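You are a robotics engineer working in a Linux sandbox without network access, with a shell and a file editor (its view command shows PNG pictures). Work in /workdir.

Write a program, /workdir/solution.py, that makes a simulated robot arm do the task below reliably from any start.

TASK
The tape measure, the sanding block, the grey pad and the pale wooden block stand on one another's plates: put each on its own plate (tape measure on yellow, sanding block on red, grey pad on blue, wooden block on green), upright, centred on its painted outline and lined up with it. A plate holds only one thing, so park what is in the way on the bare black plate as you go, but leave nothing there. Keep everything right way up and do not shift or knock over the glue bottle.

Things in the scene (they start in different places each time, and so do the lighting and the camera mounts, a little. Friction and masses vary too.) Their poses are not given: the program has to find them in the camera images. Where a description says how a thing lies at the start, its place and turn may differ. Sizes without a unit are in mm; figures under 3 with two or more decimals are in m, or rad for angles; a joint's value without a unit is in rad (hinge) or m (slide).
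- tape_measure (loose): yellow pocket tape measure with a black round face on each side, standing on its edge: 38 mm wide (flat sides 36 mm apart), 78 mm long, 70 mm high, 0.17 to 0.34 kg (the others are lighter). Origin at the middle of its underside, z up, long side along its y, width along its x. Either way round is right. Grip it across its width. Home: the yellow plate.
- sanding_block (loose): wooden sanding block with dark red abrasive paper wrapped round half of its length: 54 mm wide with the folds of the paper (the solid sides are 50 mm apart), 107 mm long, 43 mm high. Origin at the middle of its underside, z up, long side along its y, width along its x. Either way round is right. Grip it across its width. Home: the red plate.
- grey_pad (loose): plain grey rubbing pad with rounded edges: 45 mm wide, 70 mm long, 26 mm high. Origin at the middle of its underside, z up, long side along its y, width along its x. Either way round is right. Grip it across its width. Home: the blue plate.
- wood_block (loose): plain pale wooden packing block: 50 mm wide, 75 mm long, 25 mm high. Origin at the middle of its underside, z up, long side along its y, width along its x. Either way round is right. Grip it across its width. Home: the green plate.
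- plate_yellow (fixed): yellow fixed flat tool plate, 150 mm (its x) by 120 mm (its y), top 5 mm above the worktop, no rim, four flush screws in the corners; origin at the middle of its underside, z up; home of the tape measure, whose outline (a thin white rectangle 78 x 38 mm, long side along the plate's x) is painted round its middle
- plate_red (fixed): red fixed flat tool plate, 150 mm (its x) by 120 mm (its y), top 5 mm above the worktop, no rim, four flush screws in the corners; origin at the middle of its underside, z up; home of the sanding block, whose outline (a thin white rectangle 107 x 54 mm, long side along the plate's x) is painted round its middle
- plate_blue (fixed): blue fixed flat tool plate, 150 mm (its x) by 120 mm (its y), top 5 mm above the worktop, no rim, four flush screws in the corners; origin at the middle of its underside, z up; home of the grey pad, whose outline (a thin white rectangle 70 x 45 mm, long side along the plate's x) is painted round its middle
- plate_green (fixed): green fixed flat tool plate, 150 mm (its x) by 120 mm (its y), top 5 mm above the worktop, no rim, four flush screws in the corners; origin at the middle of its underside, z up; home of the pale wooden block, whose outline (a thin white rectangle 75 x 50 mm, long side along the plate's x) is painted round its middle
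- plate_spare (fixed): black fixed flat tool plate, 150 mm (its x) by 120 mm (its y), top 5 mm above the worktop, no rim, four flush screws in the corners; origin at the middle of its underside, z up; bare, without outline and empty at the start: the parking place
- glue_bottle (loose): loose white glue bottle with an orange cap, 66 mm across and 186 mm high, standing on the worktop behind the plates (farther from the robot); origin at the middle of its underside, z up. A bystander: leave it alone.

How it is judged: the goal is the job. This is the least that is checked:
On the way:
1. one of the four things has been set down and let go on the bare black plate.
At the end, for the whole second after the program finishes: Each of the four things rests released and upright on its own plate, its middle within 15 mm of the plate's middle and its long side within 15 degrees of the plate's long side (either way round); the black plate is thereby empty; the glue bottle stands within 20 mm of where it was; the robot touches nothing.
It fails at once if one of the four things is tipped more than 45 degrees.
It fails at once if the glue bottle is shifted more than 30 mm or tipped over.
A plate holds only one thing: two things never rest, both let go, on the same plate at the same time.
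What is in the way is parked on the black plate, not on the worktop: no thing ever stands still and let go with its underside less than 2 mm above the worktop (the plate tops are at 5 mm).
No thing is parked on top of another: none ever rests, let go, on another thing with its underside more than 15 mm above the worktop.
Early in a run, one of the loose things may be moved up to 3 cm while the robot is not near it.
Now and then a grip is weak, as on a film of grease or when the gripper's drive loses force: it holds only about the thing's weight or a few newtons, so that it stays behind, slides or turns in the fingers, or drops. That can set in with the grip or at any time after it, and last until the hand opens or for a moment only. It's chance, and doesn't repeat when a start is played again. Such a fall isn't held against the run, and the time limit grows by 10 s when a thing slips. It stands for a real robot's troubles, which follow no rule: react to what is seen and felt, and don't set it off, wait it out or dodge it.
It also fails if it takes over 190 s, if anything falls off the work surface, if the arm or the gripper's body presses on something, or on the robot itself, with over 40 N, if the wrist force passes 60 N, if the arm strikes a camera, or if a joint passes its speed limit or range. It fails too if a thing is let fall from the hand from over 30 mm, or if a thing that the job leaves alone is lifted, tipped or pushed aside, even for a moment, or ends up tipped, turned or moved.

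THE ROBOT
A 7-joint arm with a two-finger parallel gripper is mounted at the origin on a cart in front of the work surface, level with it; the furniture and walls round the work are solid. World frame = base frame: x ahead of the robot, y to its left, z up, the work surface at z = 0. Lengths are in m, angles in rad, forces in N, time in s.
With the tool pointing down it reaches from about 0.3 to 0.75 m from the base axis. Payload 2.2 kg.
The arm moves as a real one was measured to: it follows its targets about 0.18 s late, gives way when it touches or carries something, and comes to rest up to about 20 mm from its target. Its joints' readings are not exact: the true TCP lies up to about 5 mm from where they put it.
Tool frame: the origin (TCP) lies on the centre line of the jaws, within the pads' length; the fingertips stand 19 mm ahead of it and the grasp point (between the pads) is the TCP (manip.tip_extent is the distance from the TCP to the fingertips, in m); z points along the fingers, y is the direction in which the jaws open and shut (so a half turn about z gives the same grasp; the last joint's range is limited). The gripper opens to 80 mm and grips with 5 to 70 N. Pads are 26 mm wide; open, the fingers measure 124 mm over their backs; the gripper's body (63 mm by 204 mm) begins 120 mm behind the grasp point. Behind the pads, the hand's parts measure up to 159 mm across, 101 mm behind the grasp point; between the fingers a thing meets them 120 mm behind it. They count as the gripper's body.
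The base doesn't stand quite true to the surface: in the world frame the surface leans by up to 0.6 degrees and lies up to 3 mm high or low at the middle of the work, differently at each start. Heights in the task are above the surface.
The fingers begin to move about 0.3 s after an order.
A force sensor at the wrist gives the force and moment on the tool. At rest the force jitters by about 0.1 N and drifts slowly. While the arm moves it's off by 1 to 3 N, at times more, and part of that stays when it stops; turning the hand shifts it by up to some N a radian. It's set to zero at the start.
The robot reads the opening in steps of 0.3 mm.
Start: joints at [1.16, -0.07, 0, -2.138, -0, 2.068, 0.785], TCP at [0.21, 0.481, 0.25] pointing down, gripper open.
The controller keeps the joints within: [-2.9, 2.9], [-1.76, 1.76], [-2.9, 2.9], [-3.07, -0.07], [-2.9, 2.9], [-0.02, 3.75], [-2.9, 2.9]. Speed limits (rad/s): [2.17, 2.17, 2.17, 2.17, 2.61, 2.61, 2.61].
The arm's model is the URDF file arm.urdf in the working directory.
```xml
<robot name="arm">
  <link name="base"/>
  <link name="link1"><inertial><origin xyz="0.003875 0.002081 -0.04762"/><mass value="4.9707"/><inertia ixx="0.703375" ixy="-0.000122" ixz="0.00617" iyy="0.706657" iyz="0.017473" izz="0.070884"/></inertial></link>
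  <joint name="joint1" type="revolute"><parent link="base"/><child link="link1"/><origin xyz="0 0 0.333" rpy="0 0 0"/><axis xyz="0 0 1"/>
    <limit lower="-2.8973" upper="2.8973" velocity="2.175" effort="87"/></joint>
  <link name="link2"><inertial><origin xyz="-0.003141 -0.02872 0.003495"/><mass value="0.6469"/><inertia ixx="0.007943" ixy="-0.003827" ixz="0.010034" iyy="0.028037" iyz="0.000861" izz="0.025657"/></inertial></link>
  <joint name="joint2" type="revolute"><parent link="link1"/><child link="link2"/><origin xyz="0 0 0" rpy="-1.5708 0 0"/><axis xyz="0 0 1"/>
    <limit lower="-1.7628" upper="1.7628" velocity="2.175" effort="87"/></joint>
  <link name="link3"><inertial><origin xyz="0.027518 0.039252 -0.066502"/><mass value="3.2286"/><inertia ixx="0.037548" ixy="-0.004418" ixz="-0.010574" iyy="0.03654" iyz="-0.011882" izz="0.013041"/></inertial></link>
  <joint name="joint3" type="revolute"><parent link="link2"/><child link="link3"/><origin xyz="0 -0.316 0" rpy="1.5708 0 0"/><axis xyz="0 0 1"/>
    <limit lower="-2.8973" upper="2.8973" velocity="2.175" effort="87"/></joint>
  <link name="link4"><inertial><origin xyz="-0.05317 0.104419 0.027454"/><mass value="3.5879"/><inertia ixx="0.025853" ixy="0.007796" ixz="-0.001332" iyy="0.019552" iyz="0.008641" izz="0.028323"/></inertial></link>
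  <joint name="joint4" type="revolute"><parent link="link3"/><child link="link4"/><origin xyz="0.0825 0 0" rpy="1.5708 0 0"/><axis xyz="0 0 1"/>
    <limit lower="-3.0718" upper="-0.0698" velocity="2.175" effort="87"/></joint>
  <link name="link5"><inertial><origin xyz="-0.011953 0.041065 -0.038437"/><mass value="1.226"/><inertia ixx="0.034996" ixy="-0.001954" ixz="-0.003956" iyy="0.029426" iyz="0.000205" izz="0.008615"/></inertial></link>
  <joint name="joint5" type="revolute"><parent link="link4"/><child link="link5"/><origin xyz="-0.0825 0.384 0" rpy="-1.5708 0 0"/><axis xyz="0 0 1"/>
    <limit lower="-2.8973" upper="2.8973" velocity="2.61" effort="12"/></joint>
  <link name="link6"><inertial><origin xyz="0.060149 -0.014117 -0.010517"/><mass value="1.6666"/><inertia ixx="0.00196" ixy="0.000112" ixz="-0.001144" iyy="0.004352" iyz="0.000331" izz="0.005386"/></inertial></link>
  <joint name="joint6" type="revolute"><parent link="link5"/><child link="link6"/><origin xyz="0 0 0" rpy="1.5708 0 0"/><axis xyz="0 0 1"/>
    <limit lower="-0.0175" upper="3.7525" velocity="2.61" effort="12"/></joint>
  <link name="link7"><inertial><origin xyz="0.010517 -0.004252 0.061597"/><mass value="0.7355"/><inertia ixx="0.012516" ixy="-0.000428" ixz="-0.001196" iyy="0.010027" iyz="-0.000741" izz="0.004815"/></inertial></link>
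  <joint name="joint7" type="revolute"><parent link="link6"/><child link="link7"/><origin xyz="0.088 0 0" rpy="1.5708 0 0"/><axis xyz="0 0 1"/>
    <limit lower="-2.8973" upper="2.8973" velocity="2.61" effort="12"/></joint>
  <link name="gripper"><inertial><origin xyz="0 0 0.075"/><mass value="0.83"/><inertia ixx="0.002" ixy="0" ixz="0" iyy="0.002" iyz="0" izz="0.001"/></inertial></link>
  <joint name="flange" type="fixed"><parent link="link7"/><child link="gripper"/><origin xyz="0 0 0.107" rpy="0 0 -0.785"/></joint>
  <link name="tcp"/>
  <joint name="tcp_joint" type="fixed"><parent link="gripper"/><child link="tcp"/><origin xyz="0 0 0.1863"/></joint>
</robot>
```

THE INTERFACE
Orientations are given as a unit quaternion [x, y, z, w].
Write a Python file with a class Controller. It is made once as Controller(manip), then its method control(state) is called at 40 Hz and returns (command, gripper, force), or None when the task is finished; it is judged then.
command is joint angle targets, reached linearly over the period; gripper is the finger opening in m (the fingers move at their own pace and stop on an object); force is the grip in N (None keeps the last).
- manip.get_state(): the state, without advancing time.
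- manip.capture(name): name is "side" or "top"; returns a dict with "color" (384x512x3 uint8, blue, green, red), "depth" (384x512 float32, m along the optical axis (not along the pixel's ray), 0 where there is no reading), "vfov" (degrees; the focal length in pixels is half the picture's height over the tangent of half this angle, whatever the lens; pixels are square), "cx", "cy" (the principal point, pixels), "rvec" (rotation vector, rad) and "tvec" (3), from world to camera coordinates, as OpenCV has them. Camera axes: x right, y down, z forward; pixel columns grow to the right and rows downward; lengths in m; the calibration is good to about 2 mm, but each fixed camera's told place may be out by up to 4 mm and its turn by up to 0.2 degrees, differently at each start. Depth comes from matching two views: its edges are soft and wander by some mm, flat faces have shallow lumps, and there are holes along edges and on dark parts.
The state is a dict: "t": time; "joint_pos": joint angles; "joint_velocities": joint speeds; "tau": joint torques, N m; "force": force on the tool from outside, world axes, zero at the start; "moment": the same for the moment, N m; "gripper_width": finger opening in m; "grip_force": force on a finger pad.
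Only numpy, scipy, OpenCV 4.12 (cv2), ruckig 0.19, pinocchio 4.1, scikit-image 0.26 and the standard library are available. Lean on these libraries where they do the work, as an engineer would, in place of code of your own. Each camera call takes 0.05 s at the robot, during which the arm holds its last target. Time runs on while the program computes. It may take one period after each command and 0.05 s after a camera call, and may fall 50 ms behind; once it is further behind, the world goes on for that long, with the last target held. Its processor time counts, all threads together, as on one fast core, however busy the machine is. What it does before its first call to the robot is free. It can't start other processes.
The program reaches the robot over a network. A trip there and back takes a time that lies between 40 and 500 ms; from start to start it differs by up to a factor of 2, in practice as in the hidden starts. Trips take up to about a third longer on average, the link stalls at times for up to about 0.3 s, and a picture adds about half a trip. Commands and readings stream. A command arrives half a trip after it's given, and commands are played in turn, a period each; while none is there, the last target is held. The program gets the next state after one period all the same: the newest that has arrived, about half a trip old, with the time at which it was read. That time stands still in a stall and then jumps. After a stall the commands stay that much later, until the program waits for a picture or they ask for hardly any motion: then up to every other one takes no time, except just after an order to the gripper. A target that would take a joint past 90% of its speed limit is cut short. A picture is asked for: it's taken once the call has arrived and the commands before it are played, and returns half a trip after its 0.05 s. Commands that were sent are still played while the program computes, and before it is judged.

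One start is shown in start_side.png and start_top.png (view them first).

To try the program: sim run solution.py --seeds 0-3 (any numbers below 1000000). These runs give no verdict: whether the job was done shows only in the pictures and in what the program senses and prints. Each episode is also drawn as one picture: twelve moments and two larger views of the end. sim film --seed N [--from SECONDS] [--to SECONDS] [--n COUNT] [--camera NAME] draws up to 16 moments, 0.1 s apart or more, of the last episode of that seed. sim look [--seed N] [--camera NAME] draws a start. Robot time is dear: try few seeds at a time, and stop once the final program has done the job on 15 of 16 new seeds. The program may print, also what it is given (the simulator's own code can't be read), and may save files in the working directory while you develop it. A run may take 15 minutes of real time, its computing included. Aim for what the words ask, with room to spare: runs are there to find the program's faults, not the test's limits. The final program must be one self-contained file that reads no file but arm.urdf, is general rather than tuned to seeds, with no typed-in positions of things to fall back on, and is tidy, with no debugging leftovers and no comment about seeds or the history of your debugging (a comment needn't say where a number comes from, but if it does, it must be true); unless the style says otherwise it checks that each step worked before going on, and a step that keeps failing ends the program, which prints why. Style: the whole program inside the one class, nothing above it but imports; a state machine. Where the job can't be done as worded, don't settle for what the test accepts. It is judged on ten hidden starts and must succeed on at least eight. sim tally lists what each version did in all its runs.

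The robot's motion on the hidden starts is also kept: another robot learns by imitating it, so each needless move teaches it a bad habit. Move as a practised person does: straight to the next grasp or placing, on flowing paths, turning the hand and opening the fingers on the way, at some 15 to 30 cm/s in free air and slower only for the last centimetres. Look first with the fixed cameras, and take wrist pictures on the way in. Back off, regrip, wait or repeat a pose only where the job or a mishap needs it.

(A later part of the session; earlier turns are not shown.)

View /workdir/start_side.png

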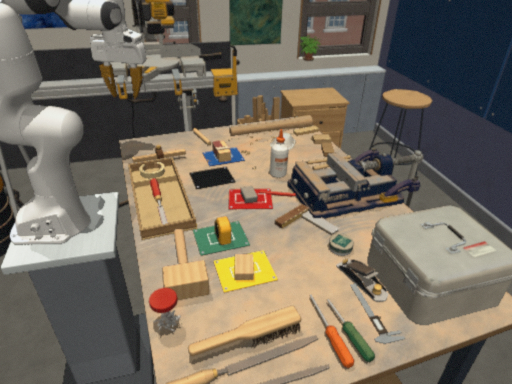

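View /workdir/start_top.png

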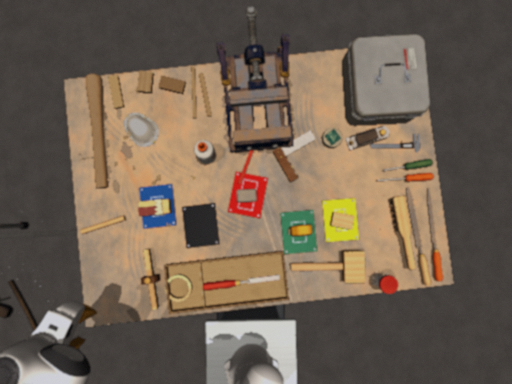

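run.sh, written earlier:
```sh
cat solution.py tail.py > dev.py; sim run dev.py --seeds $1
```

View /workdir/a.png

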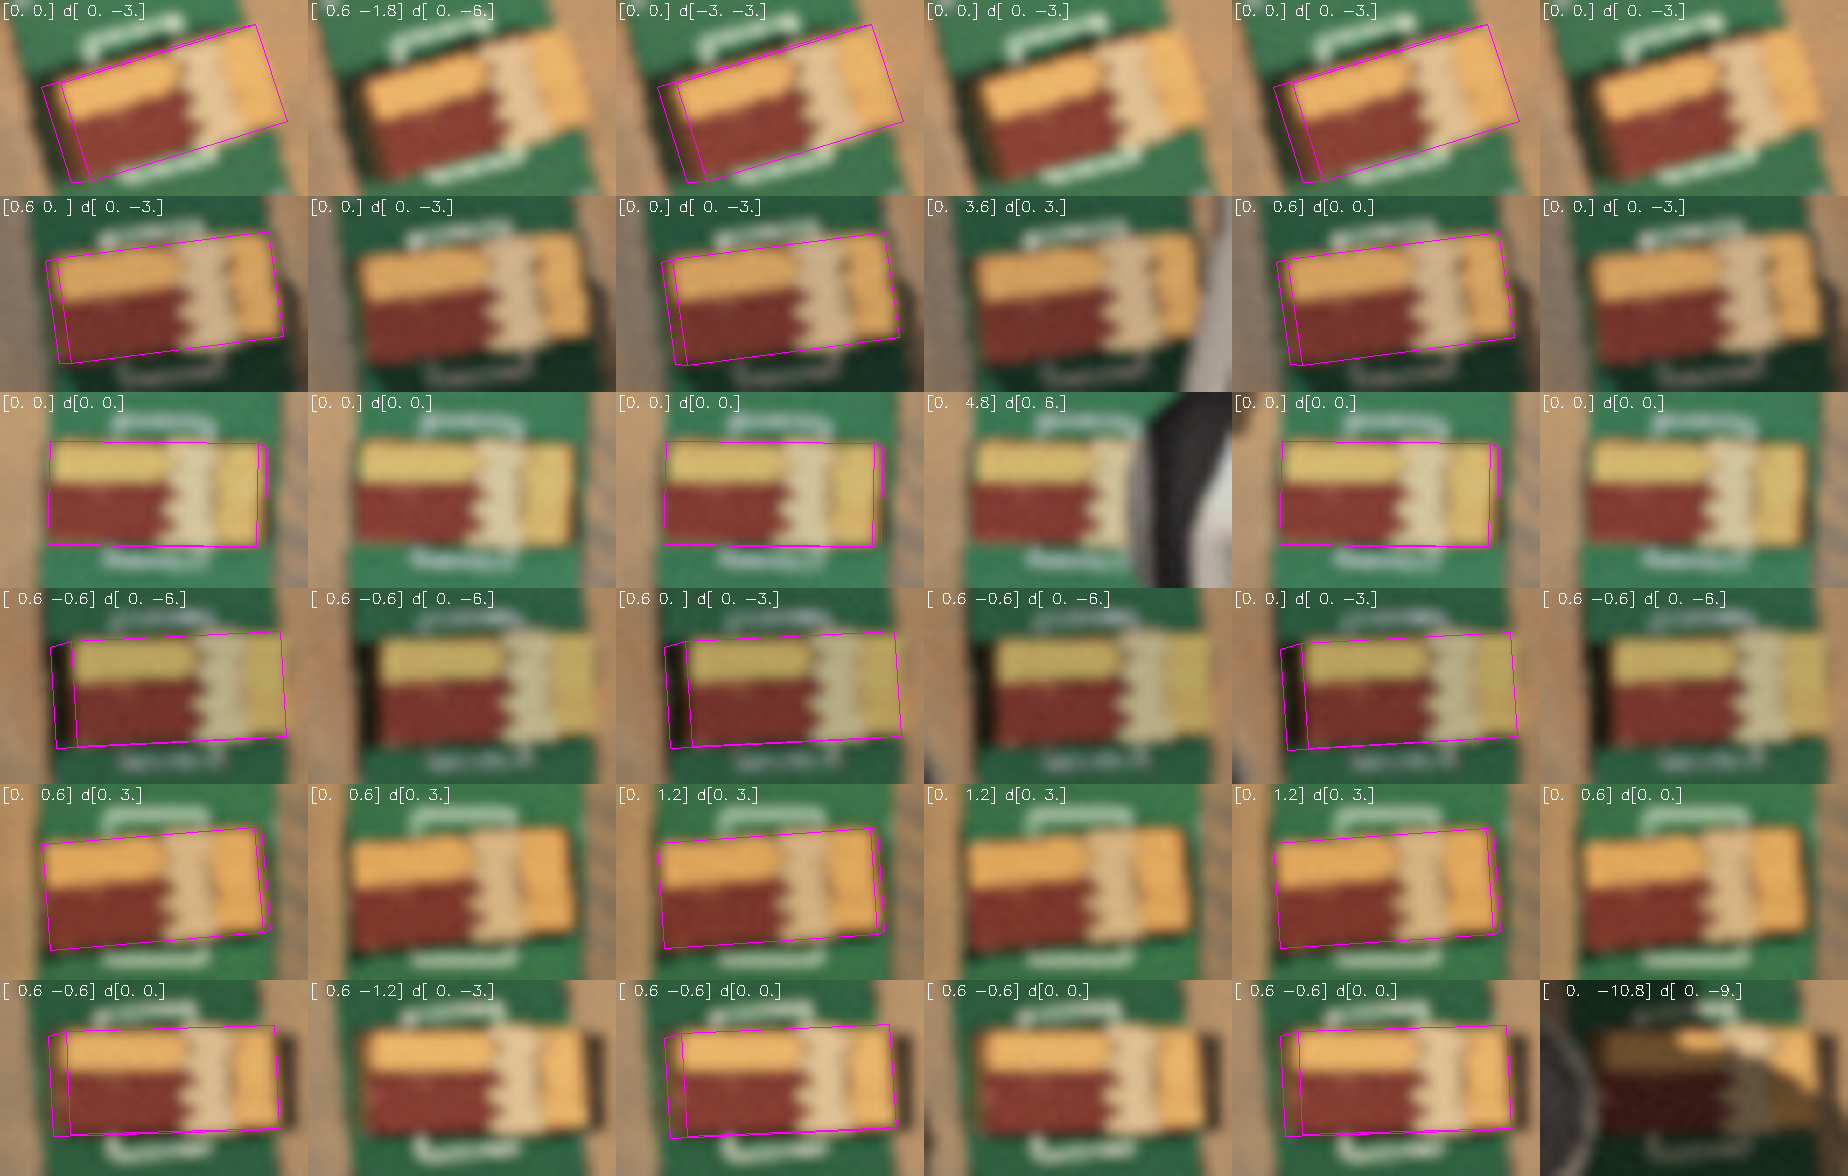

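```bash
cd /workdir; cat > e11.py <<'E'
from ed import *
sub_method('_hidden','''
    def _hidden(self, view, thing):
        """Whether the robot covers, or nearly covers, part of the place where a thing is thought to be."""
        grid = np.array(list(product(np.linspace(-0.5, 0.5, 7), np.linspace(-0.5, 0.5, 5), (1,))))
        pixels, depths = self._project(view, self._placed(grid * np.add(thing.size, (0.03, 0.03, 0)), thing.pose))
        measured = self._sample(view.depth, pixels[:, None], cv2.INTER_NEAREST)[:, 0]
        return np.any((measured > 0) & (measured < depths - 0.08))
''')
rep("if thing is not skip and thing.pose is not None:\n                pose = self._locate(view","if thing is not skip and thing.pose is not None and not self._hidden(view, thing):\n                pose = self._locate(view")
rep("elif self.job.failed:","elif self.job and self.job.failed:")
rep("(hue < 14) & (saturation > 150)","(hue < 18) & (saturation > 150)")
rep("self.opening, job.looked, job.firm = 0.0, False, 0","self.opening, job.looked, job.closed = 0.0, False, 0")
rep('''        holding = -0.008 < self.width - thing.jaw < 0.005 and self.grip_force > 0.6 * self.GRIP_FORCE
        job.firm = job.firm + self.fresh if holding else 0
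        if job.firm >= 2:
''','''        on_thing = -0.008 < self.width - thing.jaw < 0.005 and self.grip_force > 1.0
        job.closed = job.closed + self.fresh if on_thing else 0
        firm = self.grip_force > 0.6 * self.GRIP_FORCE
        if job.closed >= (3 if firm else 10):
''')
rep('''            thing.last_job = None
            return "carry"
''','''            thing.last_job = None
            return "carry" if firm else "set_back"
''')
rep('''        if self.ticks == 0:
            self.load_goal = 0.0
''','''        if self.ticks == 0:
            self._report(f"taking a new grip on the {thing.name}")
            self.load_goal = 0.0
''')
rep('"""Lowers a barely lifted thing again and opens, to take a new grip."""','"""Lowers a weakly held, barely lifted thing again and opens, to take a new grip."""')
rep("A grip that weakens as the lift begins","A grip that is weak as the lift begins")
E
python3 e11.py; python3 - <<'E'
from rv import *
import glob
print(sum(Controller(type('X',(M,),{'d':pickle.load(open(f,'rb'))})())._survey() is None for f in glob.glob('data/[gh]*')))
for f in sorted(glob.glob('data/r*')):
    c,L,P=load(f[6:-4]);v=c._view('top',P[-1][3]);o=[]
    for t in c.things.values(): t.pose=c.plates[t.home];o.append(int(c._hidden(v,t)))
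    print(o,end='')
E
sim run solution.py --seeds 100-103
```

```text
26
[0, 0, 0, 1][0, 0, 0, 0][0, 0, 0, 0][0, 0, 0, 0][0, 0, 0, 0][0, 0, 0, 0][0, 0, 0, 0][0, 0, 0, 0][0, 0, 0, 0][0, 0, 0, 0][0, 0, 0, 0][0, 0, 0, 0][0, 0, 0, 0]seed 100: ran (36.75 s, 0.12 s of it while the program computed)
  peaks (forces smoothed over 0.04 s; joint_speed as a share of its limit): {'wrist_N': 5.63, 'joint_speed': 0.68}
  printed:
      0.00 s  taking the tape measure to the black plate
      7.21 s  taking the grey pad to the blue plate
     15.72 s  taking the sanding block to the red plate
     21.20 s  taking the wooden block to the green plate
     26.85 s  taking the tape measure to the yellow plate
     35.22 s  the tape measure is home: 1.1 mm and 0.3 degrees off
     35.22 s  the sanding block is home: 3.1 mm and 0.8 degrees off
     35.22 s  the grey pad is home: 5.1 mm and 0.6 degrees off
     35.22 s  the wooden block is home: 1.0 mm and 1.1 degrees off
seed 101: ran (41.88 s, 0.15 s of it while the program computed)
  peaks (forces smoothed over 0.04 s; joint_speed as a share of its limit): {'wrist_N': 8.26, 'joint_speed': 0.74}
  printed:
      0.00 s  taking the grey pad to the black plate
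      7.67 s  taking the sanding block to the red plate
     14.28 s  taking the grey pad to the blue plate
     20.19 s  taking the tape measure to the black plate
     26.16 s  taking the wooden block to the green plate
     33.02 s  taking the tape measure to the yellow plate
     40.39 s  the tape measure is home: 2.3 mm and 1.1 degrees off
     40.39 s  the sanding block is home: 1.0 mm and 0.5 degrees off
     40.39 s  the grey pad is home: 4.0 mm and 1.0 degrees off
     40.39 s  the wooden block is home: 4.2 mm and 0.4 degrees off
seed 102: ran (35.84 s, 0.12 s of it while the program computed)
  peaks (forces smoothed over 0.04 s; joint_speed as a share of its limit): {'wrist_N': 6.63, 'joint_speed': 0.72}
  printed:
      0.00 s  taking the tape measure to the black plate
      7.01 s  taking the wooden block to the green plate
     13.82 s  taking the sanding block to the red plate
     19.88 s  taking the grey pad to the blue plate
     25.65 s  taking the tape measure to the yellow plate
     34.38 s  the tape measure is home: 4.7 mm and 3.3 degrees off
     34.38 s  the sanding block is home: 4.3 mm and 1.0 degrees off
     34.38 s  the grey pad is home: 3.1 mm and 0.2 degrees off
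     34.38 s  the wooden block is home: 3.3 mm and 1.1 degrees off
seed 103: ran (44.66 s, 0.12 s of it while the program computed)
  peaks (forces smoothed over 0.04 s; joint_speed as a share of its limit): {'wrist_N': 6.9, 'joint_speed': 0.66}
  printed:
      0.00 s  taking the grey pad to the black plate
      8.67 s  taking the tape measure to the yellow plate
     15.55 s  taking the grey pad to the blue plate
     22.84 s  taking the wooden block to the black plate
     28.94 s  taking the sanding block to the red plate
     31.48 s  the grip on the sanding block has weakened
     31.48 s  taking a new grip on the sanding block
     35.80 s  taking the wooden block to the green plate
     43.15 s  the tape measure is home: 1.0 mm and 1.5 degrees off
     43.15 s  the sanding block is home: 1.8 mm and 1.8 degrees off
     43.15 s  the grey pad is home: 2.9 mm and 0.3 degrees off
     43.15 s  the wooden block is home: 0.3 mm and 0.2 degrees off
seed 100 drawn, picture: /workdir/pics/film_45_100.png
seed 101 drawn, picture: /workdir/pics/film_45_101.png
seed 102 drawn, picture: /workdir/pics/film_45_102.png
seed 103 drawn, picture: /workdir/pics/film_45_103.png
4 run
```

```bash
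cd /workdir; sim run solution.py --seeds 104-109 | grep -v 'taking the' ; cat > ends.py <<'E'
import cv2,glob,sys,numpy as np
o=[]
for s in range(int(sys.argv[1]),int(sys.argv[2])+1):
    a=cv2.imread(sorted(glob.glob('pics/film_*_%d.png'%s))[-1]);im=cv2.resize(a[820:1000,90:490],None,fx=2.3,fy=2.3,interpolation=cv2.INTER_CUBIC);cv2.putText(im,str(s),(5,30),0,1,(255,255,255),2);o.append(im)
o+=[o[0]*0]*(len(o)%2)
cv2.imwrite('a.png',np.vstack([np.hstack(o[i:i+2]) for i in range(0,len(o),2)]))
E
python3 ends.py 100 109
```

View /workdir/a.png

```text
seed 104: ran (35.77 s, 0.15 s of it while the program computed)
  peaks (forces smoothed over 0.04 s; joint_speed as a share of its limit): {'wrist_N': 6.02, 'joint_speed': 0.74}
  printed:
     34.32 s  the tape measure is home: 0.9 mm and 2.0 degrees off
     34.32 s  the sanding block is home: 1.0 mm and 0.5 degrees off
     34.32 s  the grey pad is home: 8.0 mm and 0.6 degrees off
     34.32 s  the wooden block is home: 3.3 mm and 0.2 degrees off
seed 105: ran (42.05 s, 0.15 s of it while the program computed)
  peaks (forces smoothed over 0.04 s; joint_speed as a share of its limit): {'wrist_N': 7.8, 'joint_speed': 0.72}
  printed:
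     40.58 s  the tape measure is home: 1.1 mm and 1.6 degrees off
     40.58 s  the sanding block is home: 4.4 mm and 0.7 degrees off
     40.58 s  the grey pad is home: 1.6 mm and 1.4 degrees off
     40.58 s  the wooden block is home: 1.2 mm and 0.2 degrees off
seed 106: ran (41.92 s, 0.08 s of it while the program computed)
  peaks (forces smoothed over 0.04 s; joint_speed as a share of its limit): {'wrist_N': 7.12, 'joint_speed': 0.76}
  printed:
     40.42 s  the tape measure is home: 1.0 mm and 0.3 degrees off
     40.42 s  the sanding block is home: 3.3 mm and 2.3 degrees off
     40.42 s  the grey pad is home: 6.1 mm and 0.2 degrees off
     40.42 s  the wooden block is home: 1.5 mm and 0.1 degrees off
seed 107: ran (43.87 s, 0.18 s of it while the program computed)
  peaks (forces smoothed over 0.04 s; joint_speed as a share of its limit): {'wrist_N': 7.51, 'joint_speed': 0.73}
  printed:
     24.10 s  the grip on the wooden block has weakened
     24.10 s  taking a new grip on the wooden block
     42.38 s  the tape measure is home: 3.2 mm and 2.8 degrees off
     42.38 s  the sanding block is home: 3.2 mm and 0.5 degrees off
     42.38 s  the grey pad is home: 4.9 mm and 3.3 degrees off
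     42.38 s  the wooden block is home: 2.6 mm and 0.1 degrees off
seed 108: ran (47.05 s, 0.09 s of it while the program computed)
  peaks (forces smoothed over 0.04 s; joint_speed as a share of its limit): {'wrist_N': 6.38, 'joint_speed': 0.53}
  printed:
      4.71 s  the grip on the wooden block has weakened
      4.89 s  the wooden block slipped from the fingers
     36.76 s  the grip on the wooden block has weakened
     36.76 s  taking a new grip on the wooden block
     37.12 s  the wooden block slipped from the fingers
     45.56 s  the tape measure is home: 8.5 mm and 0.2 degrees off
     45.56 s  the sanding block is home: 3.1 mm and 1.0 degrees off
     45.56 s  the grey pad is home: 5.3 mm and 0.8 degrees off
     45.56 s  the wooden block is home: 1.5 mm and 0.6 degrees off
seed 109: ran (37.23 s, 0.07 s of it while the program computed)
  peaks (forces smoothed over 0.04 s; joint_speed as a share of its limit): {'wrist_N': 5.79, 'joint_speed': 0.7}
  printed:
     35.72 s  the tape measure is home: 2.4 mm and 5.9 degrees off
     35.72 s  the sanding block is home: 3.1 mm and 0.0 degrees off
     35.72 s  the grey pad is home: 4.0 mm and 1.5 degrees off
     35.72 s  the wooden block is home: 0.8 mm and 1.3 degrees off
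seed 104 drawn, picture: /workdir/pics/film_51_104.png
seed 105 drawn, picture: /workdir/pics/film_51_105.png
seed 106 drawn, picture: /workdir/pics/film_51_106.png
seed 107 drawn, picture: /workdir/pics/film_51_107.png
seed 108 drawn, picture: /workdir/pics/film_51_108.png
seed 109 drawn, picture: /workdir/pics/film_51_109.png
6 run
```

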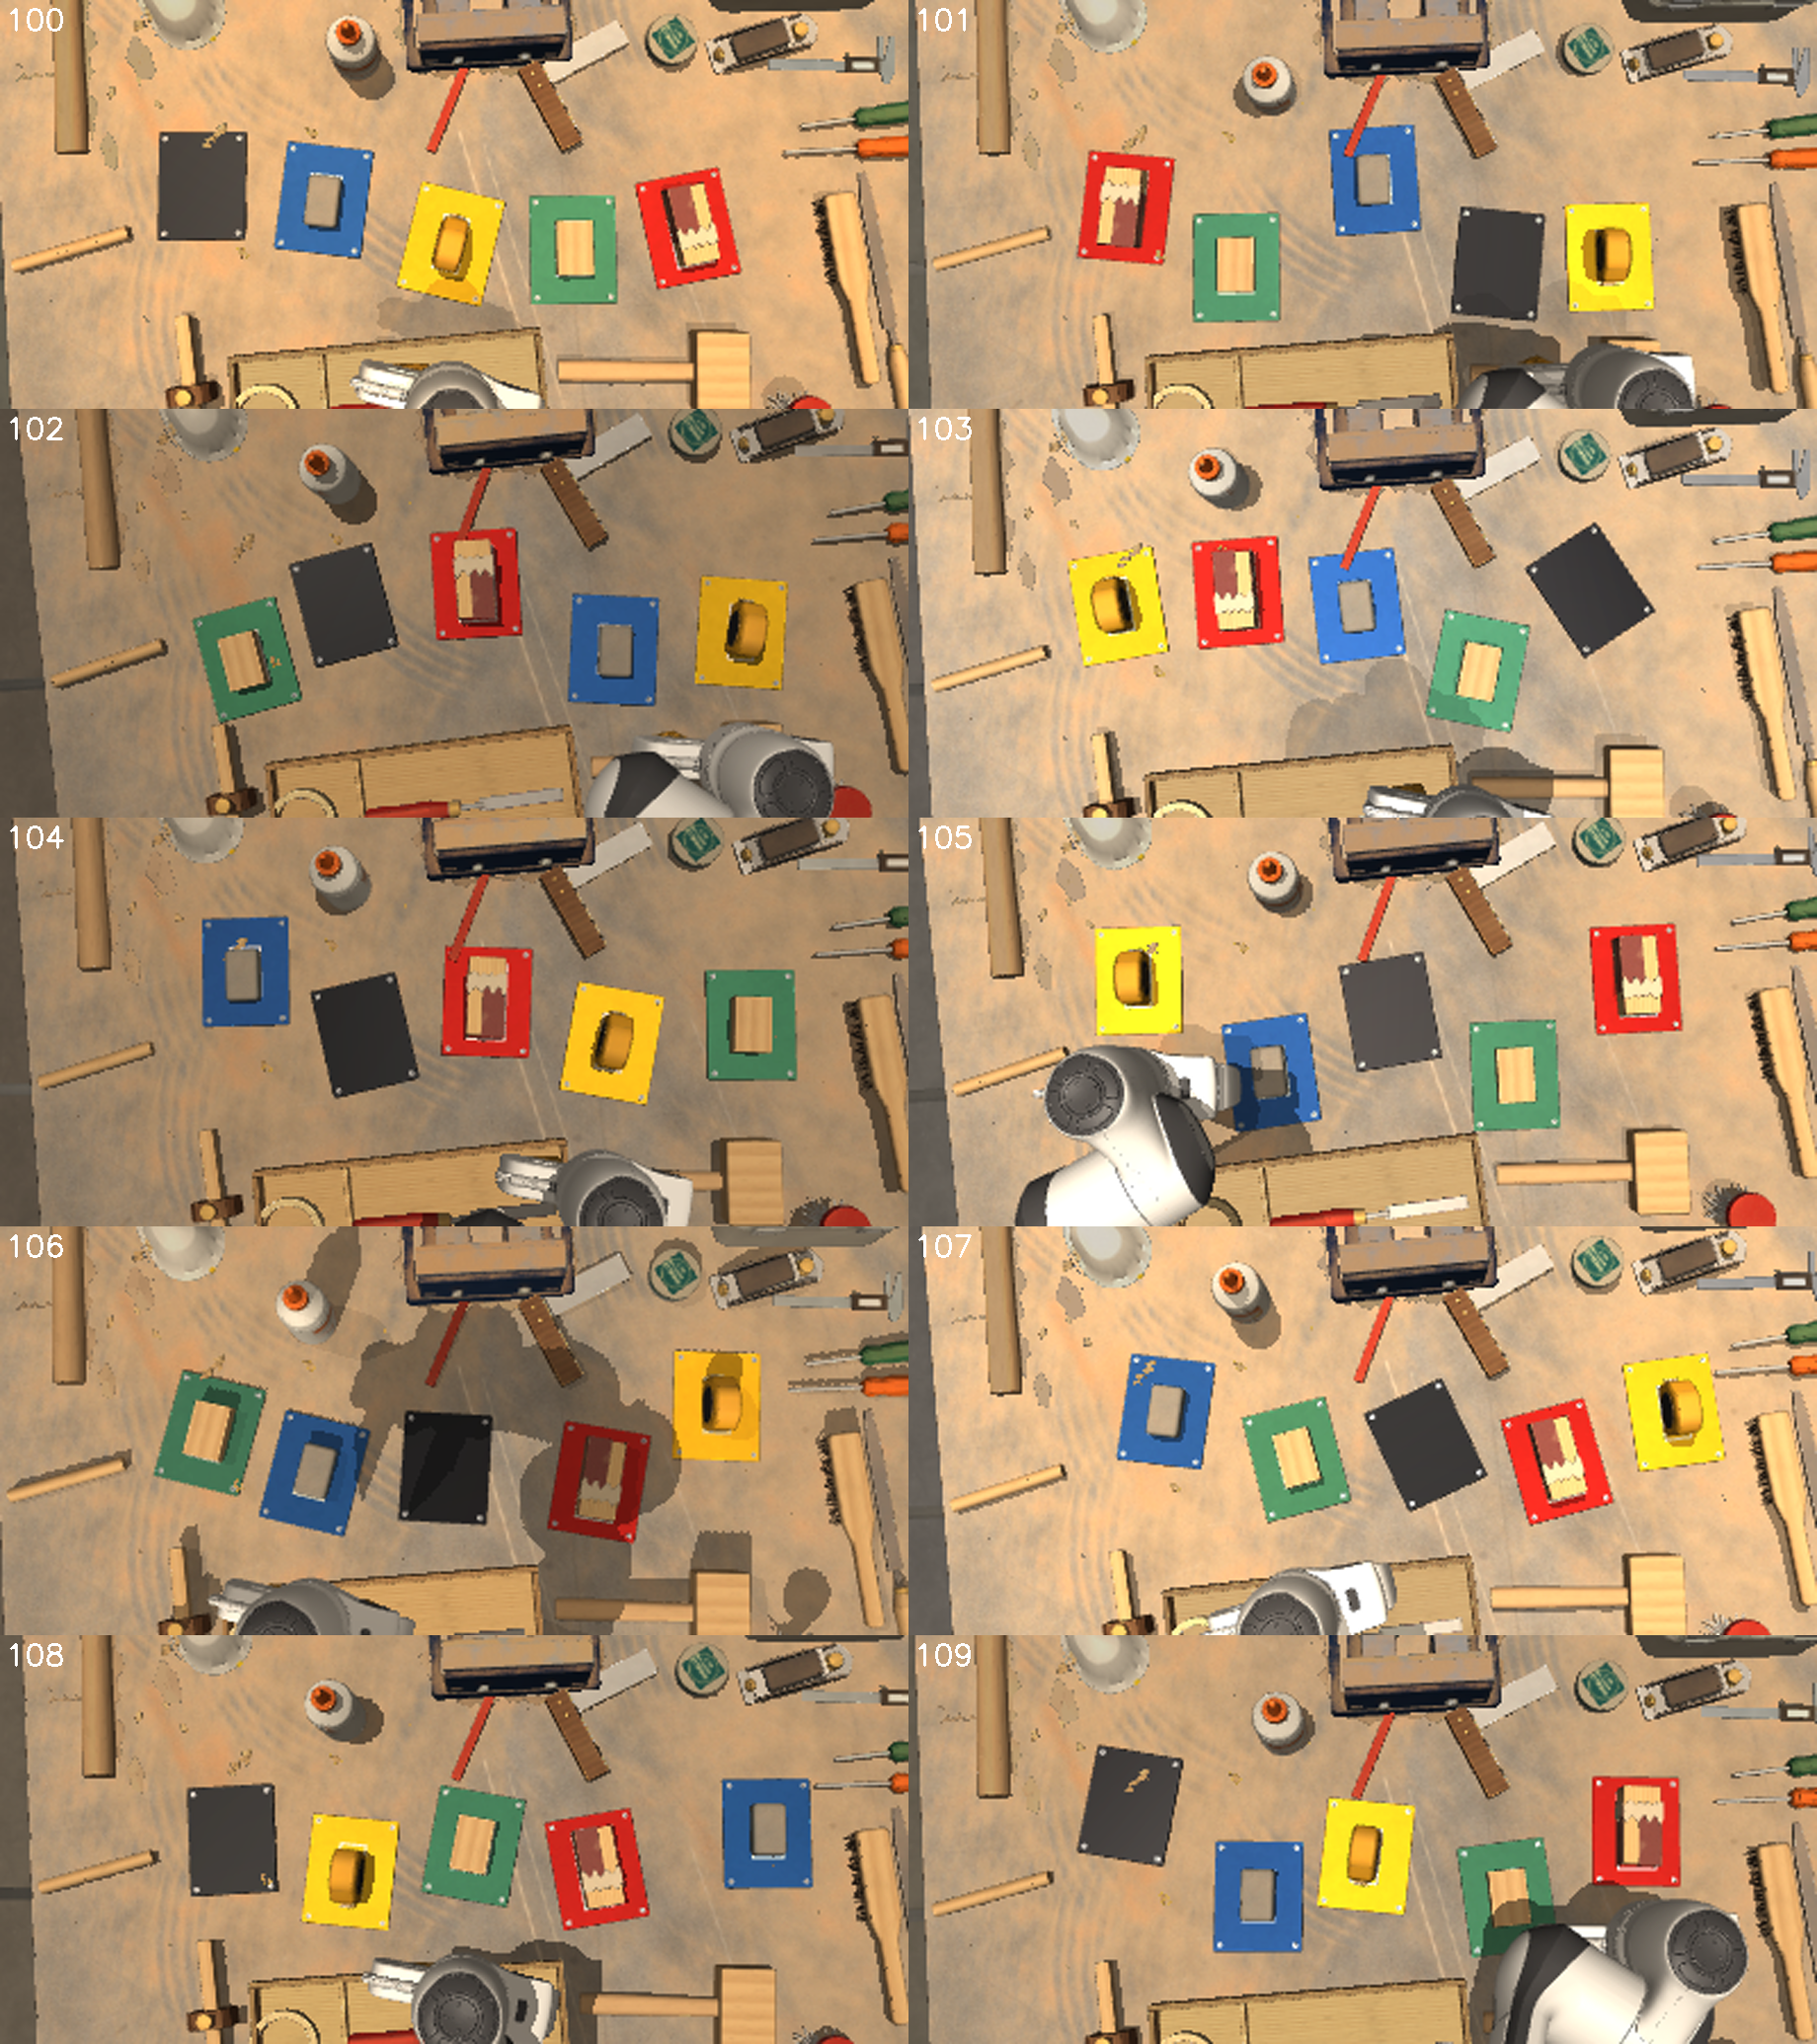

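```bash
cd /workdir; sim film --seed 108 --from 4.4 --to 14 --n 12 --camera side; sim run solution.py --seeds 110-115; sim tally | tail -3; python3 ends.py 110 115
```

View /workdir/a.png

```text
picture: /workdir/pics/part_0_108.png
seed 110: ran (37.63 s, 0.14 s of it while the program computed)
  peaks (forces smoothed over 0.04 s; joint_speed as a share of its limit): {'wrist_N': 5.63, 'joint_speed': 0.7}
  printed:
      0.00 s  taking the sanding block to the black plate
      8.07 s  taking the wooden block to the green plate
     14.45 s  taking the tape measure to the yellow plate
     20.47 s  taking the grey pad to the blue plate
     26.10 s  taking the sanding block to the red plate
     35.97 s  the tape measure is home: 2.4 mm and 0.0 degrees off
     35.97 s  the sanding block is home: 1.3 mm and 0.5 degrees off
     35.97 s  the grey pad is home: 4.0 mm and 0.1 degrees off
     35.97 s  the wooden block is home: 7.2 mm and 1.6 degrees off
seed 111: ran (40.63 s, 0.23 s of it while the program computed)
  peaks (forces smoothed over 0.04 s; joint_speed as a share of its limit): {'wrist_N': 6.74, 'joint_speed': 0.51}
  printed:
      0.00 s  taking the grey pad to the black plate
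      7.06 s  taking the tape measure to the yellow plate
     14.50 s  taking the grey pad to the blue plate
     19.95 s  taking the sanding block to the black plate
     25.62 s  taking the wooden block to the green plate
     31.97 s  taking the sanding block to the red plate
     39.15 s  the tape measure is home: 1.6 mm and 4.4 degrees off
     39.15 s  the sanding block is home: 3.9 mm and 0.8 degrees off
     39.15 s  the grey pad is home: 2.8 mm and 2.5 degrees off
     39.15 s  the wooden block is home: 3.2 mm and 2.1 degrees off
seed 112: ran (37.34 s, 0.12 s of it while the program computed)
  peaks (forces smoothed over 0.04 s; joint_speed as a share of its limit): {'wrist_N': 6.31, 'joint_speed': 0.72}
  printed:
      0.00 s  taking the wooden block to the black plate
      6.87 s  the grip on the wooden block has weakened
      8.18 s  taking the sanding block to the red plate
     14.78 s  taking the grey pad to the blue plate
     17.92 s  the grip on the grey pad has weakened
     17.92 s  taking a new grip on the grey pad
     21.72 s  taking the tape measure to the yellow plate
     27.76 s  taking the wooden block to the green plate
     35.90 s  the tape measure is home: 4.1 mm and 1.8 degrees off
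     35.90 s  the sanding block is home: 2.4 mm and 0.6 degrees off
     35.90 s  the grey pad is home: 2.2 mm and 2.3 degrees off
     35.90 s  the wooden block is home: 1.0 mm and 0.5 degrees off
seed 113: ran (36.48 s, 0.05 s of it while the program computed)
  peaks (forces smoothed over 0.04 s; joint_speed as a share of its limit): {'wrist_N': 6.64, 'joint_speed': 0.7}
  printed:
      0.00 s  taking the wooden block to the black plate
      8.32 s  taking the tape measure to the yellow plate
     15.88 s  taking the grey pad to the blue plate
     21.43 s  taking the sanding block to the red plate
     26.87 s  taking the wooden block to the green plate
     34.93 s  the tape measure is home: 2.3 mm and 3.6 degrees off
     34.93 s  the sanding block is home: 0.9 mm and 0.5 degrees off
     34.93 s  the grey pad is home: 2.1 mm and 1.6 degrees off
     34.93 s  the wooden block is home: 1.0 mm and 0.0 degrees off
seed 114: ran (37.38 s, 0.12 s of it while the program computed)
  peaks (forces smoothed over 0.04 s; joint_speed as a share of its limit): {'wrist_N': 6.07, 'joint_speed': 0.73}
  printed:
      0.00 s  taking the tape measure to the black plate
      6.61 s  taking the wooden block to the green plate
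     13.03 s  taking the sanding block to the red plate
     20.79 s  taking the grey pad to the blue plate
     26.75 s  taking the tape measure to the yellow plate
     30.21 s  the grip on the tape measure has weakened
     30.21 s  taking a new grip on the tape measure
     35.86 s  the tape measure is home: 6.2 mm and 2.0 degrees off
     35.86 s  the sanding block is home: 2.1 mm and 0.3 degrees off
     35.86 s  the grey pad is home: 2.8 mm and 7.9 degrees off
     35.86 s  the wooden block is home: 8.7 mm and 1.1 degrees off
seed 115: ran (41.85 s)
  peaks (forces smoothed over 0.04 s; joint_speed as a share of its limit): {'wrist_N': 7.53, 'joint_speed': 0.68}
  printed:
      0.00 s  taking the wooden block to the black plate
      7.58 s  taking the sanding block to the red plate
     13.75 s  taking the wooden block to the green plate
     19.77 s  taking the tape measure to the black plate
     25.91 s  taking the grey pad to the blue plate
     32.18 s  taking the tape measure to the yellow plate
     40.38 s  the tape measure is home: 1.0 mm and 0.3 degrees off
     40.38 s  the sanding block is home: 3.1 mm and 0.5 degrees off
     40.38 s  the grey pad is home: 2.8 mm and 0.7 degrees off
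     40.38 s  the wooden block is home: 0.6 mm and 2.0 degrees off
seed 110 drawn, picture: /workdir/pics/film_57_110.png
seed 111 drawn, picture: /workdir/pics/film_57_111.png
seed 112 drawn, picture: /workdir/pics/film_57_112.png
seed 113 drawn, picture: /workdir/pics/film_57_113.png
seed 114 drawn, picture: /workdir/pics/film_57_114.png
seed 115 drawn, picture: /workdir/pics/film_57_115.png
6 run
version 7, devi.py: 1 runs, on seeds 9; peak wrist force 23 N, highest fall 0 mm, largest shift of a thing to be left alone 0 mm
version 8, dev.py: 3 runs, on seeds 10-12; peak wrist force 7 N, highest fall 0 mm, largest shift of a thing to be left alone 0 mm
version 9, solution.py as it stands: 16 runs, on seeds 100-115; peak wrist force 8 N, highest fall 4 mm, largest shift of a thing to be left alone 0 mm
```

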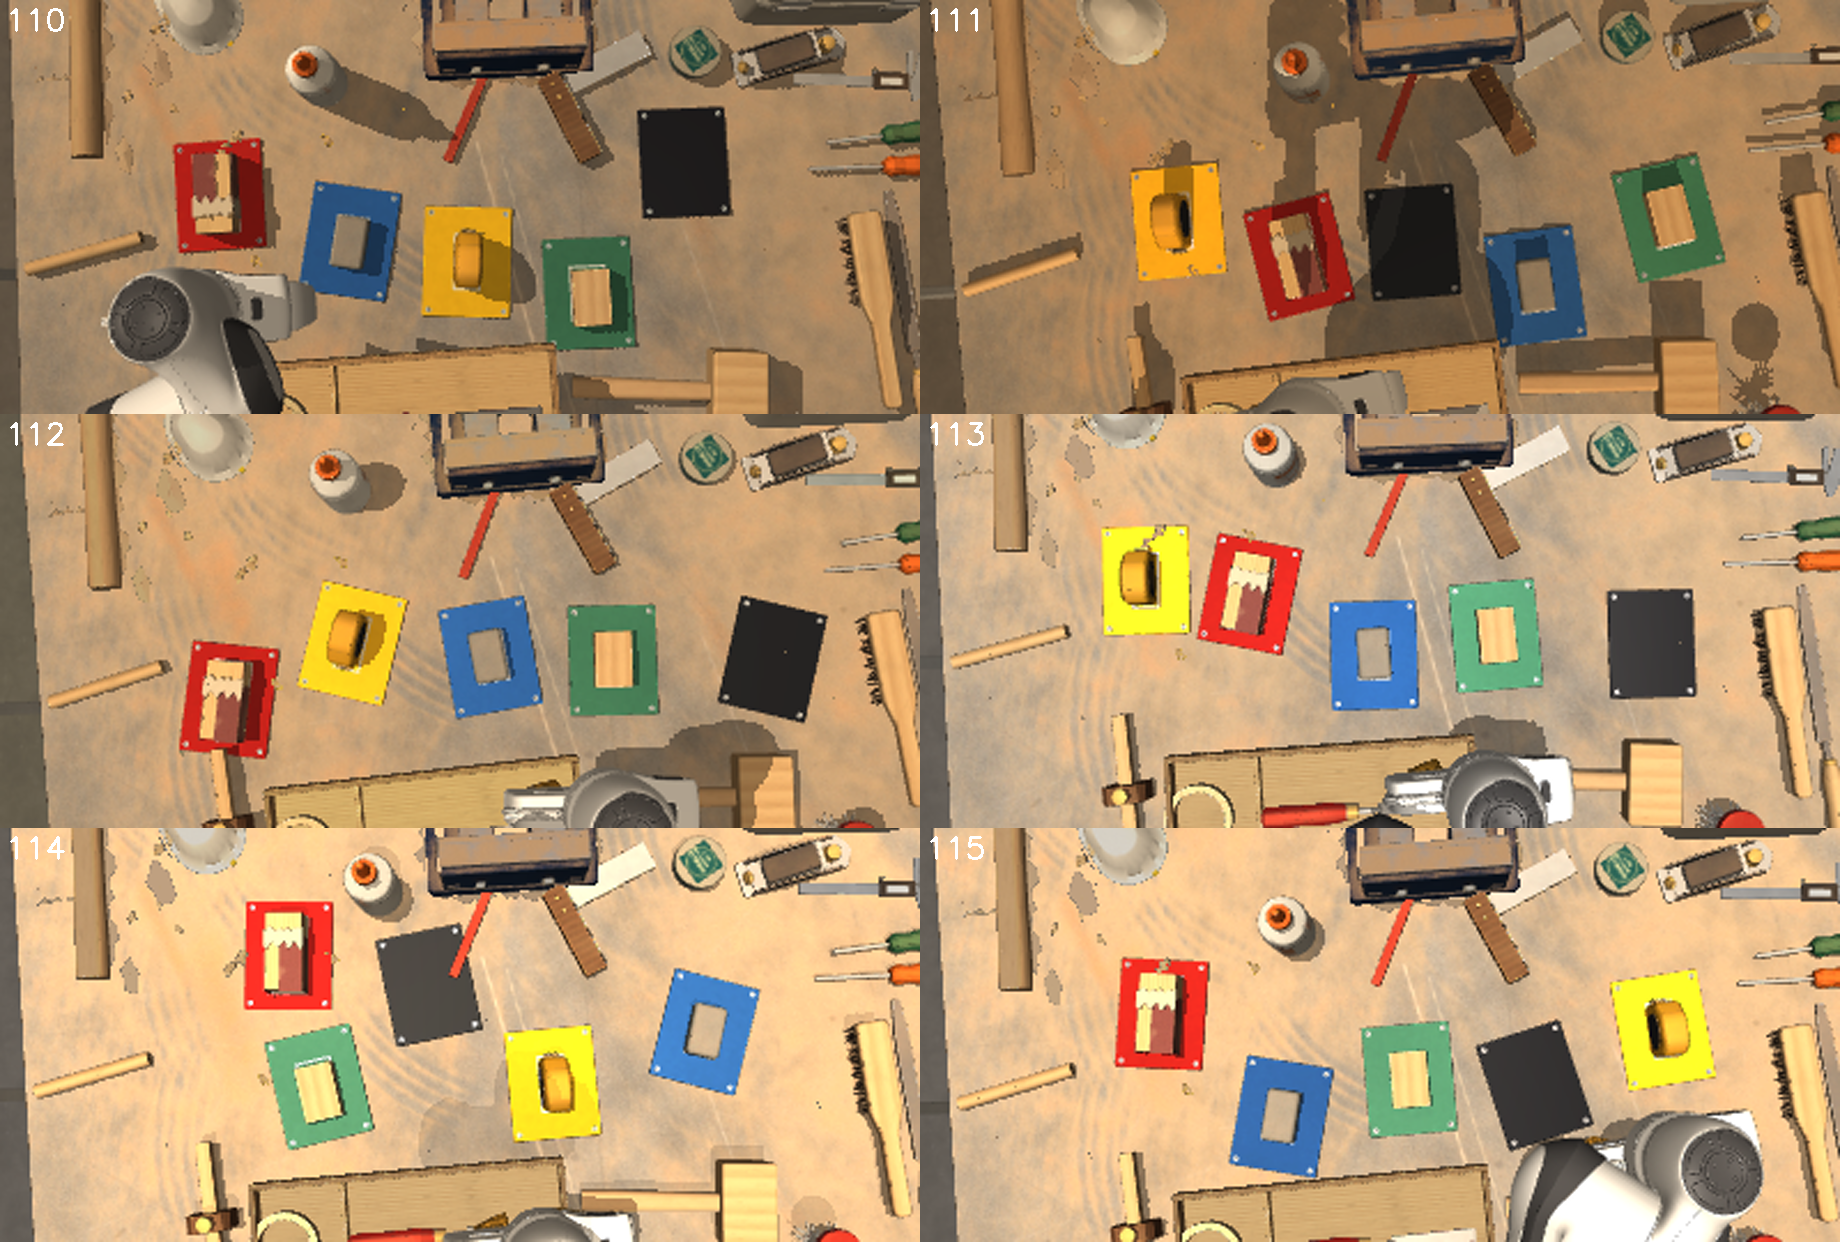

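View /workdir/pics/part_0_108.png

```bash
cd /workdir; grep -n -i -E 'dbg|seed|debug|open\(|pickle' solution.py; sed -n 322,420p solution.py; wc -l solution.py; mkdir -p dev && mv *.py run.sh prof dev/ && mv dev/solution.py . ; sim tally | tail -1
```

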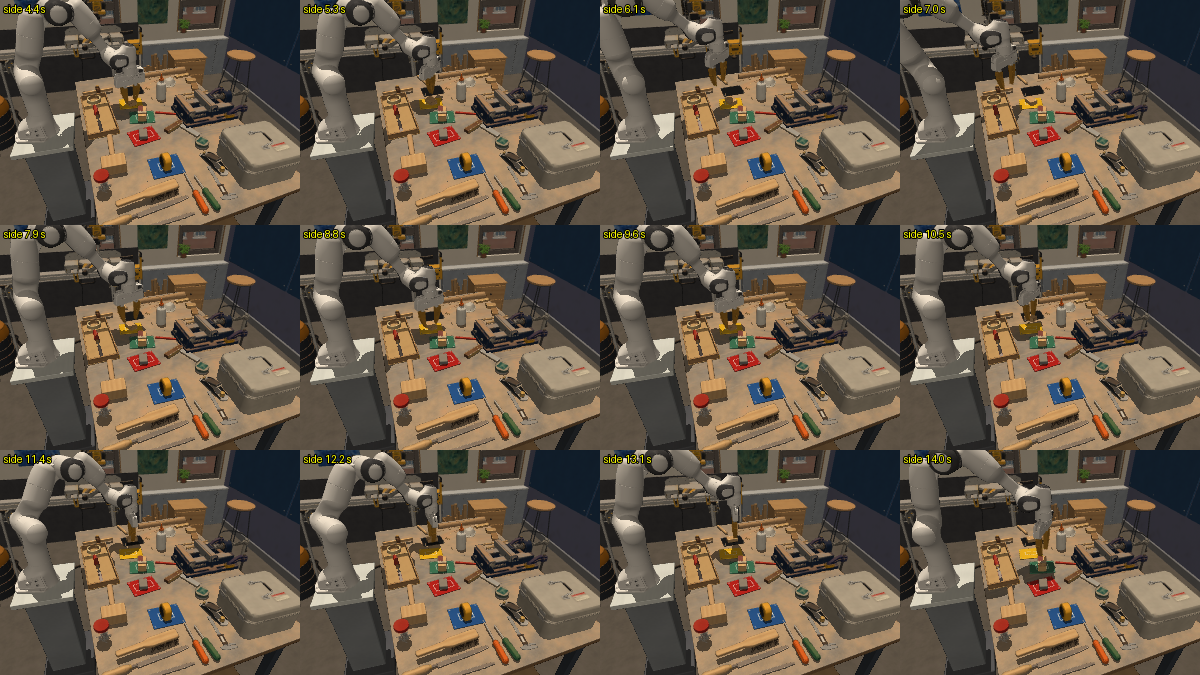

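```text
        if self.ticks == 0:
            self.opening, self.load_goal = self.OPEN, 0.0
            self._brake()
        if not self.path and (thing.pose is None or self.width > thing.jaw + 0.01):
            return "withdraw"
        return self._give_up("the gripper does not open") if self.now - self.since > 3.0 else None

    def _state_withdraw(self):
        """Draws the hand back out of the top camera's view; aside as well if that was not enough."""
        if self.ticks == 0:
            radius, bearing = np.linalg.norm(self.goal[:2]), np.arctan2(self.goal[1], self.goal[0])
            turn = -np.copysign(0.7, bearing) if self.failed_looks else 0.0
            place = max(radius - 0.17, 0.31) * np.array([np.cos(bearing + turn), np.sin(bearing + turn)])
            self._travel(np.r_[place, max(self.goal[2], 0.17), self.goal[3] + turn])
        return "inspect" if self.idle > 0.1 else None

    def _state_inspect(self):
        """Finds every thing anew, then finishes or goes on."""
        view = self._look()
        for thing in self.things.values():
            if thing.pose is None or (thing.seen_at < self.now and not self._hidden(view, thing)):
                self._search(view, thing)
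        unsure = [thing.name for thing in self.things.values() if thing.seen_at == self.UNSEEN
                  or (thing.seen_at < self.now and not self._hidden(view, thing))]
        if unsure:
            self.failed_looks += 1
            if self.failed_looks >= 3:
                return self._give_up(f"cannot find the {unsure[0]} standing upright")
            return "withdraw"
        if not all(self._is_home(thing, thing.pose) for thing in self.things.values()):
            return "choose"
        for thing in self.things.values():
            distance, angle = self._miss(thing, thing.pose)
            self._report(f"the {thing.name} is home: {1000 * distance:.1f} mm and {np.degrees(angle):.1f} degrees off")
        return "finished"

    def _mishap(self, what, lost=False):
        self._report(what)
        job = self.job
        job.failed, job.thing.last_job, job.thing.seen_at = True, None, self.UNSEEN
        if lost:
            job.thing.pose, job.lost_at = None, self.hand[:2] - self.hand_offset
        return "back_off"

    def _give_up(self, why):
        self._report("giving up: " + why)
        return "finished"

    def _report(self, text):
        print(f"{self.now:6.2f} s  {text}")

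    def _lost(self, job):
        return self.width < min(job.width, job.thing.jaw) - 0.008

    def _search(self, view, thing):
        """Looks widely for a thing: round its last known place, or along the way on which it was lost."""
        lost = thing.pose is None
        for near in np.linspace(self.job.lost_at, self.job.source[:2], 3) if lost else [thing.pose]:
            pose = self._locate(view, thing, near, 0.11)
            if pose is not None:
                thing.pose, thing.seen_at, thing.last_job = pose, self.now, None
                return

    # ------------------------------------------------------------------ what to move, and how to hold it

    def _miss(self, thing, pose):
        error = pose - self.plates[thing.home]
        return np.linalg.norm(error[:2]), abs(self._turn(error[2]))

    def _is_home(self, thing, pose):
        return np.all(np.less(self._miss(thing, pose), self.HOME_TOLERANCE))

    def _best_order(self, places, hand):
        """Cost and first transfer (thing, plate) of the shortest way to finish from these places."""
        on = {name: self._plate_under(pose, 0.015) for name, pose in places.items()}
        waiting = [name for name, pose in places.items() if not self._is_home(self.things[name], pose)]
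        if not waiting:
            return 0.0, None
        # A thing that has fallen on the worktop, or on a plate that is taken, comes first.
        astray = [name for name in waiting if on[name] is None or list(on.values()).count(on[name]) > 1]
        options = []
        for names, parking in product((astray, waiting), (False, True)):
            for name in names:
                plate = self.PARKING if parking else self.things[name].home
                taken = any(on[other] == plate for other in on if other != name or parking)
                if not taken:
                    options.append((name, plate))
            if options:
                break
        best = (np.inf, None)
        for name, plate in options:
            source, target = places[name][:2], self.plates[plate]
            cost = 0.5 + np.linalg.norm(source - hand) + np.linalg.norm(target[:2] - source)
            cost += self._best_order({**places, name: target}, target[:2])[0]
            if cost < best[0]:
                best = (cost, (name, plate))
        return best

    def _overlap(self, thing):
1022 solution.py
version 9, solution.py as it stands: 16 runs, on seeds 100-115; peak wrist force 8 N, highest fall 4 mm, largest shift of a thing to be left alone 0 mm
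```

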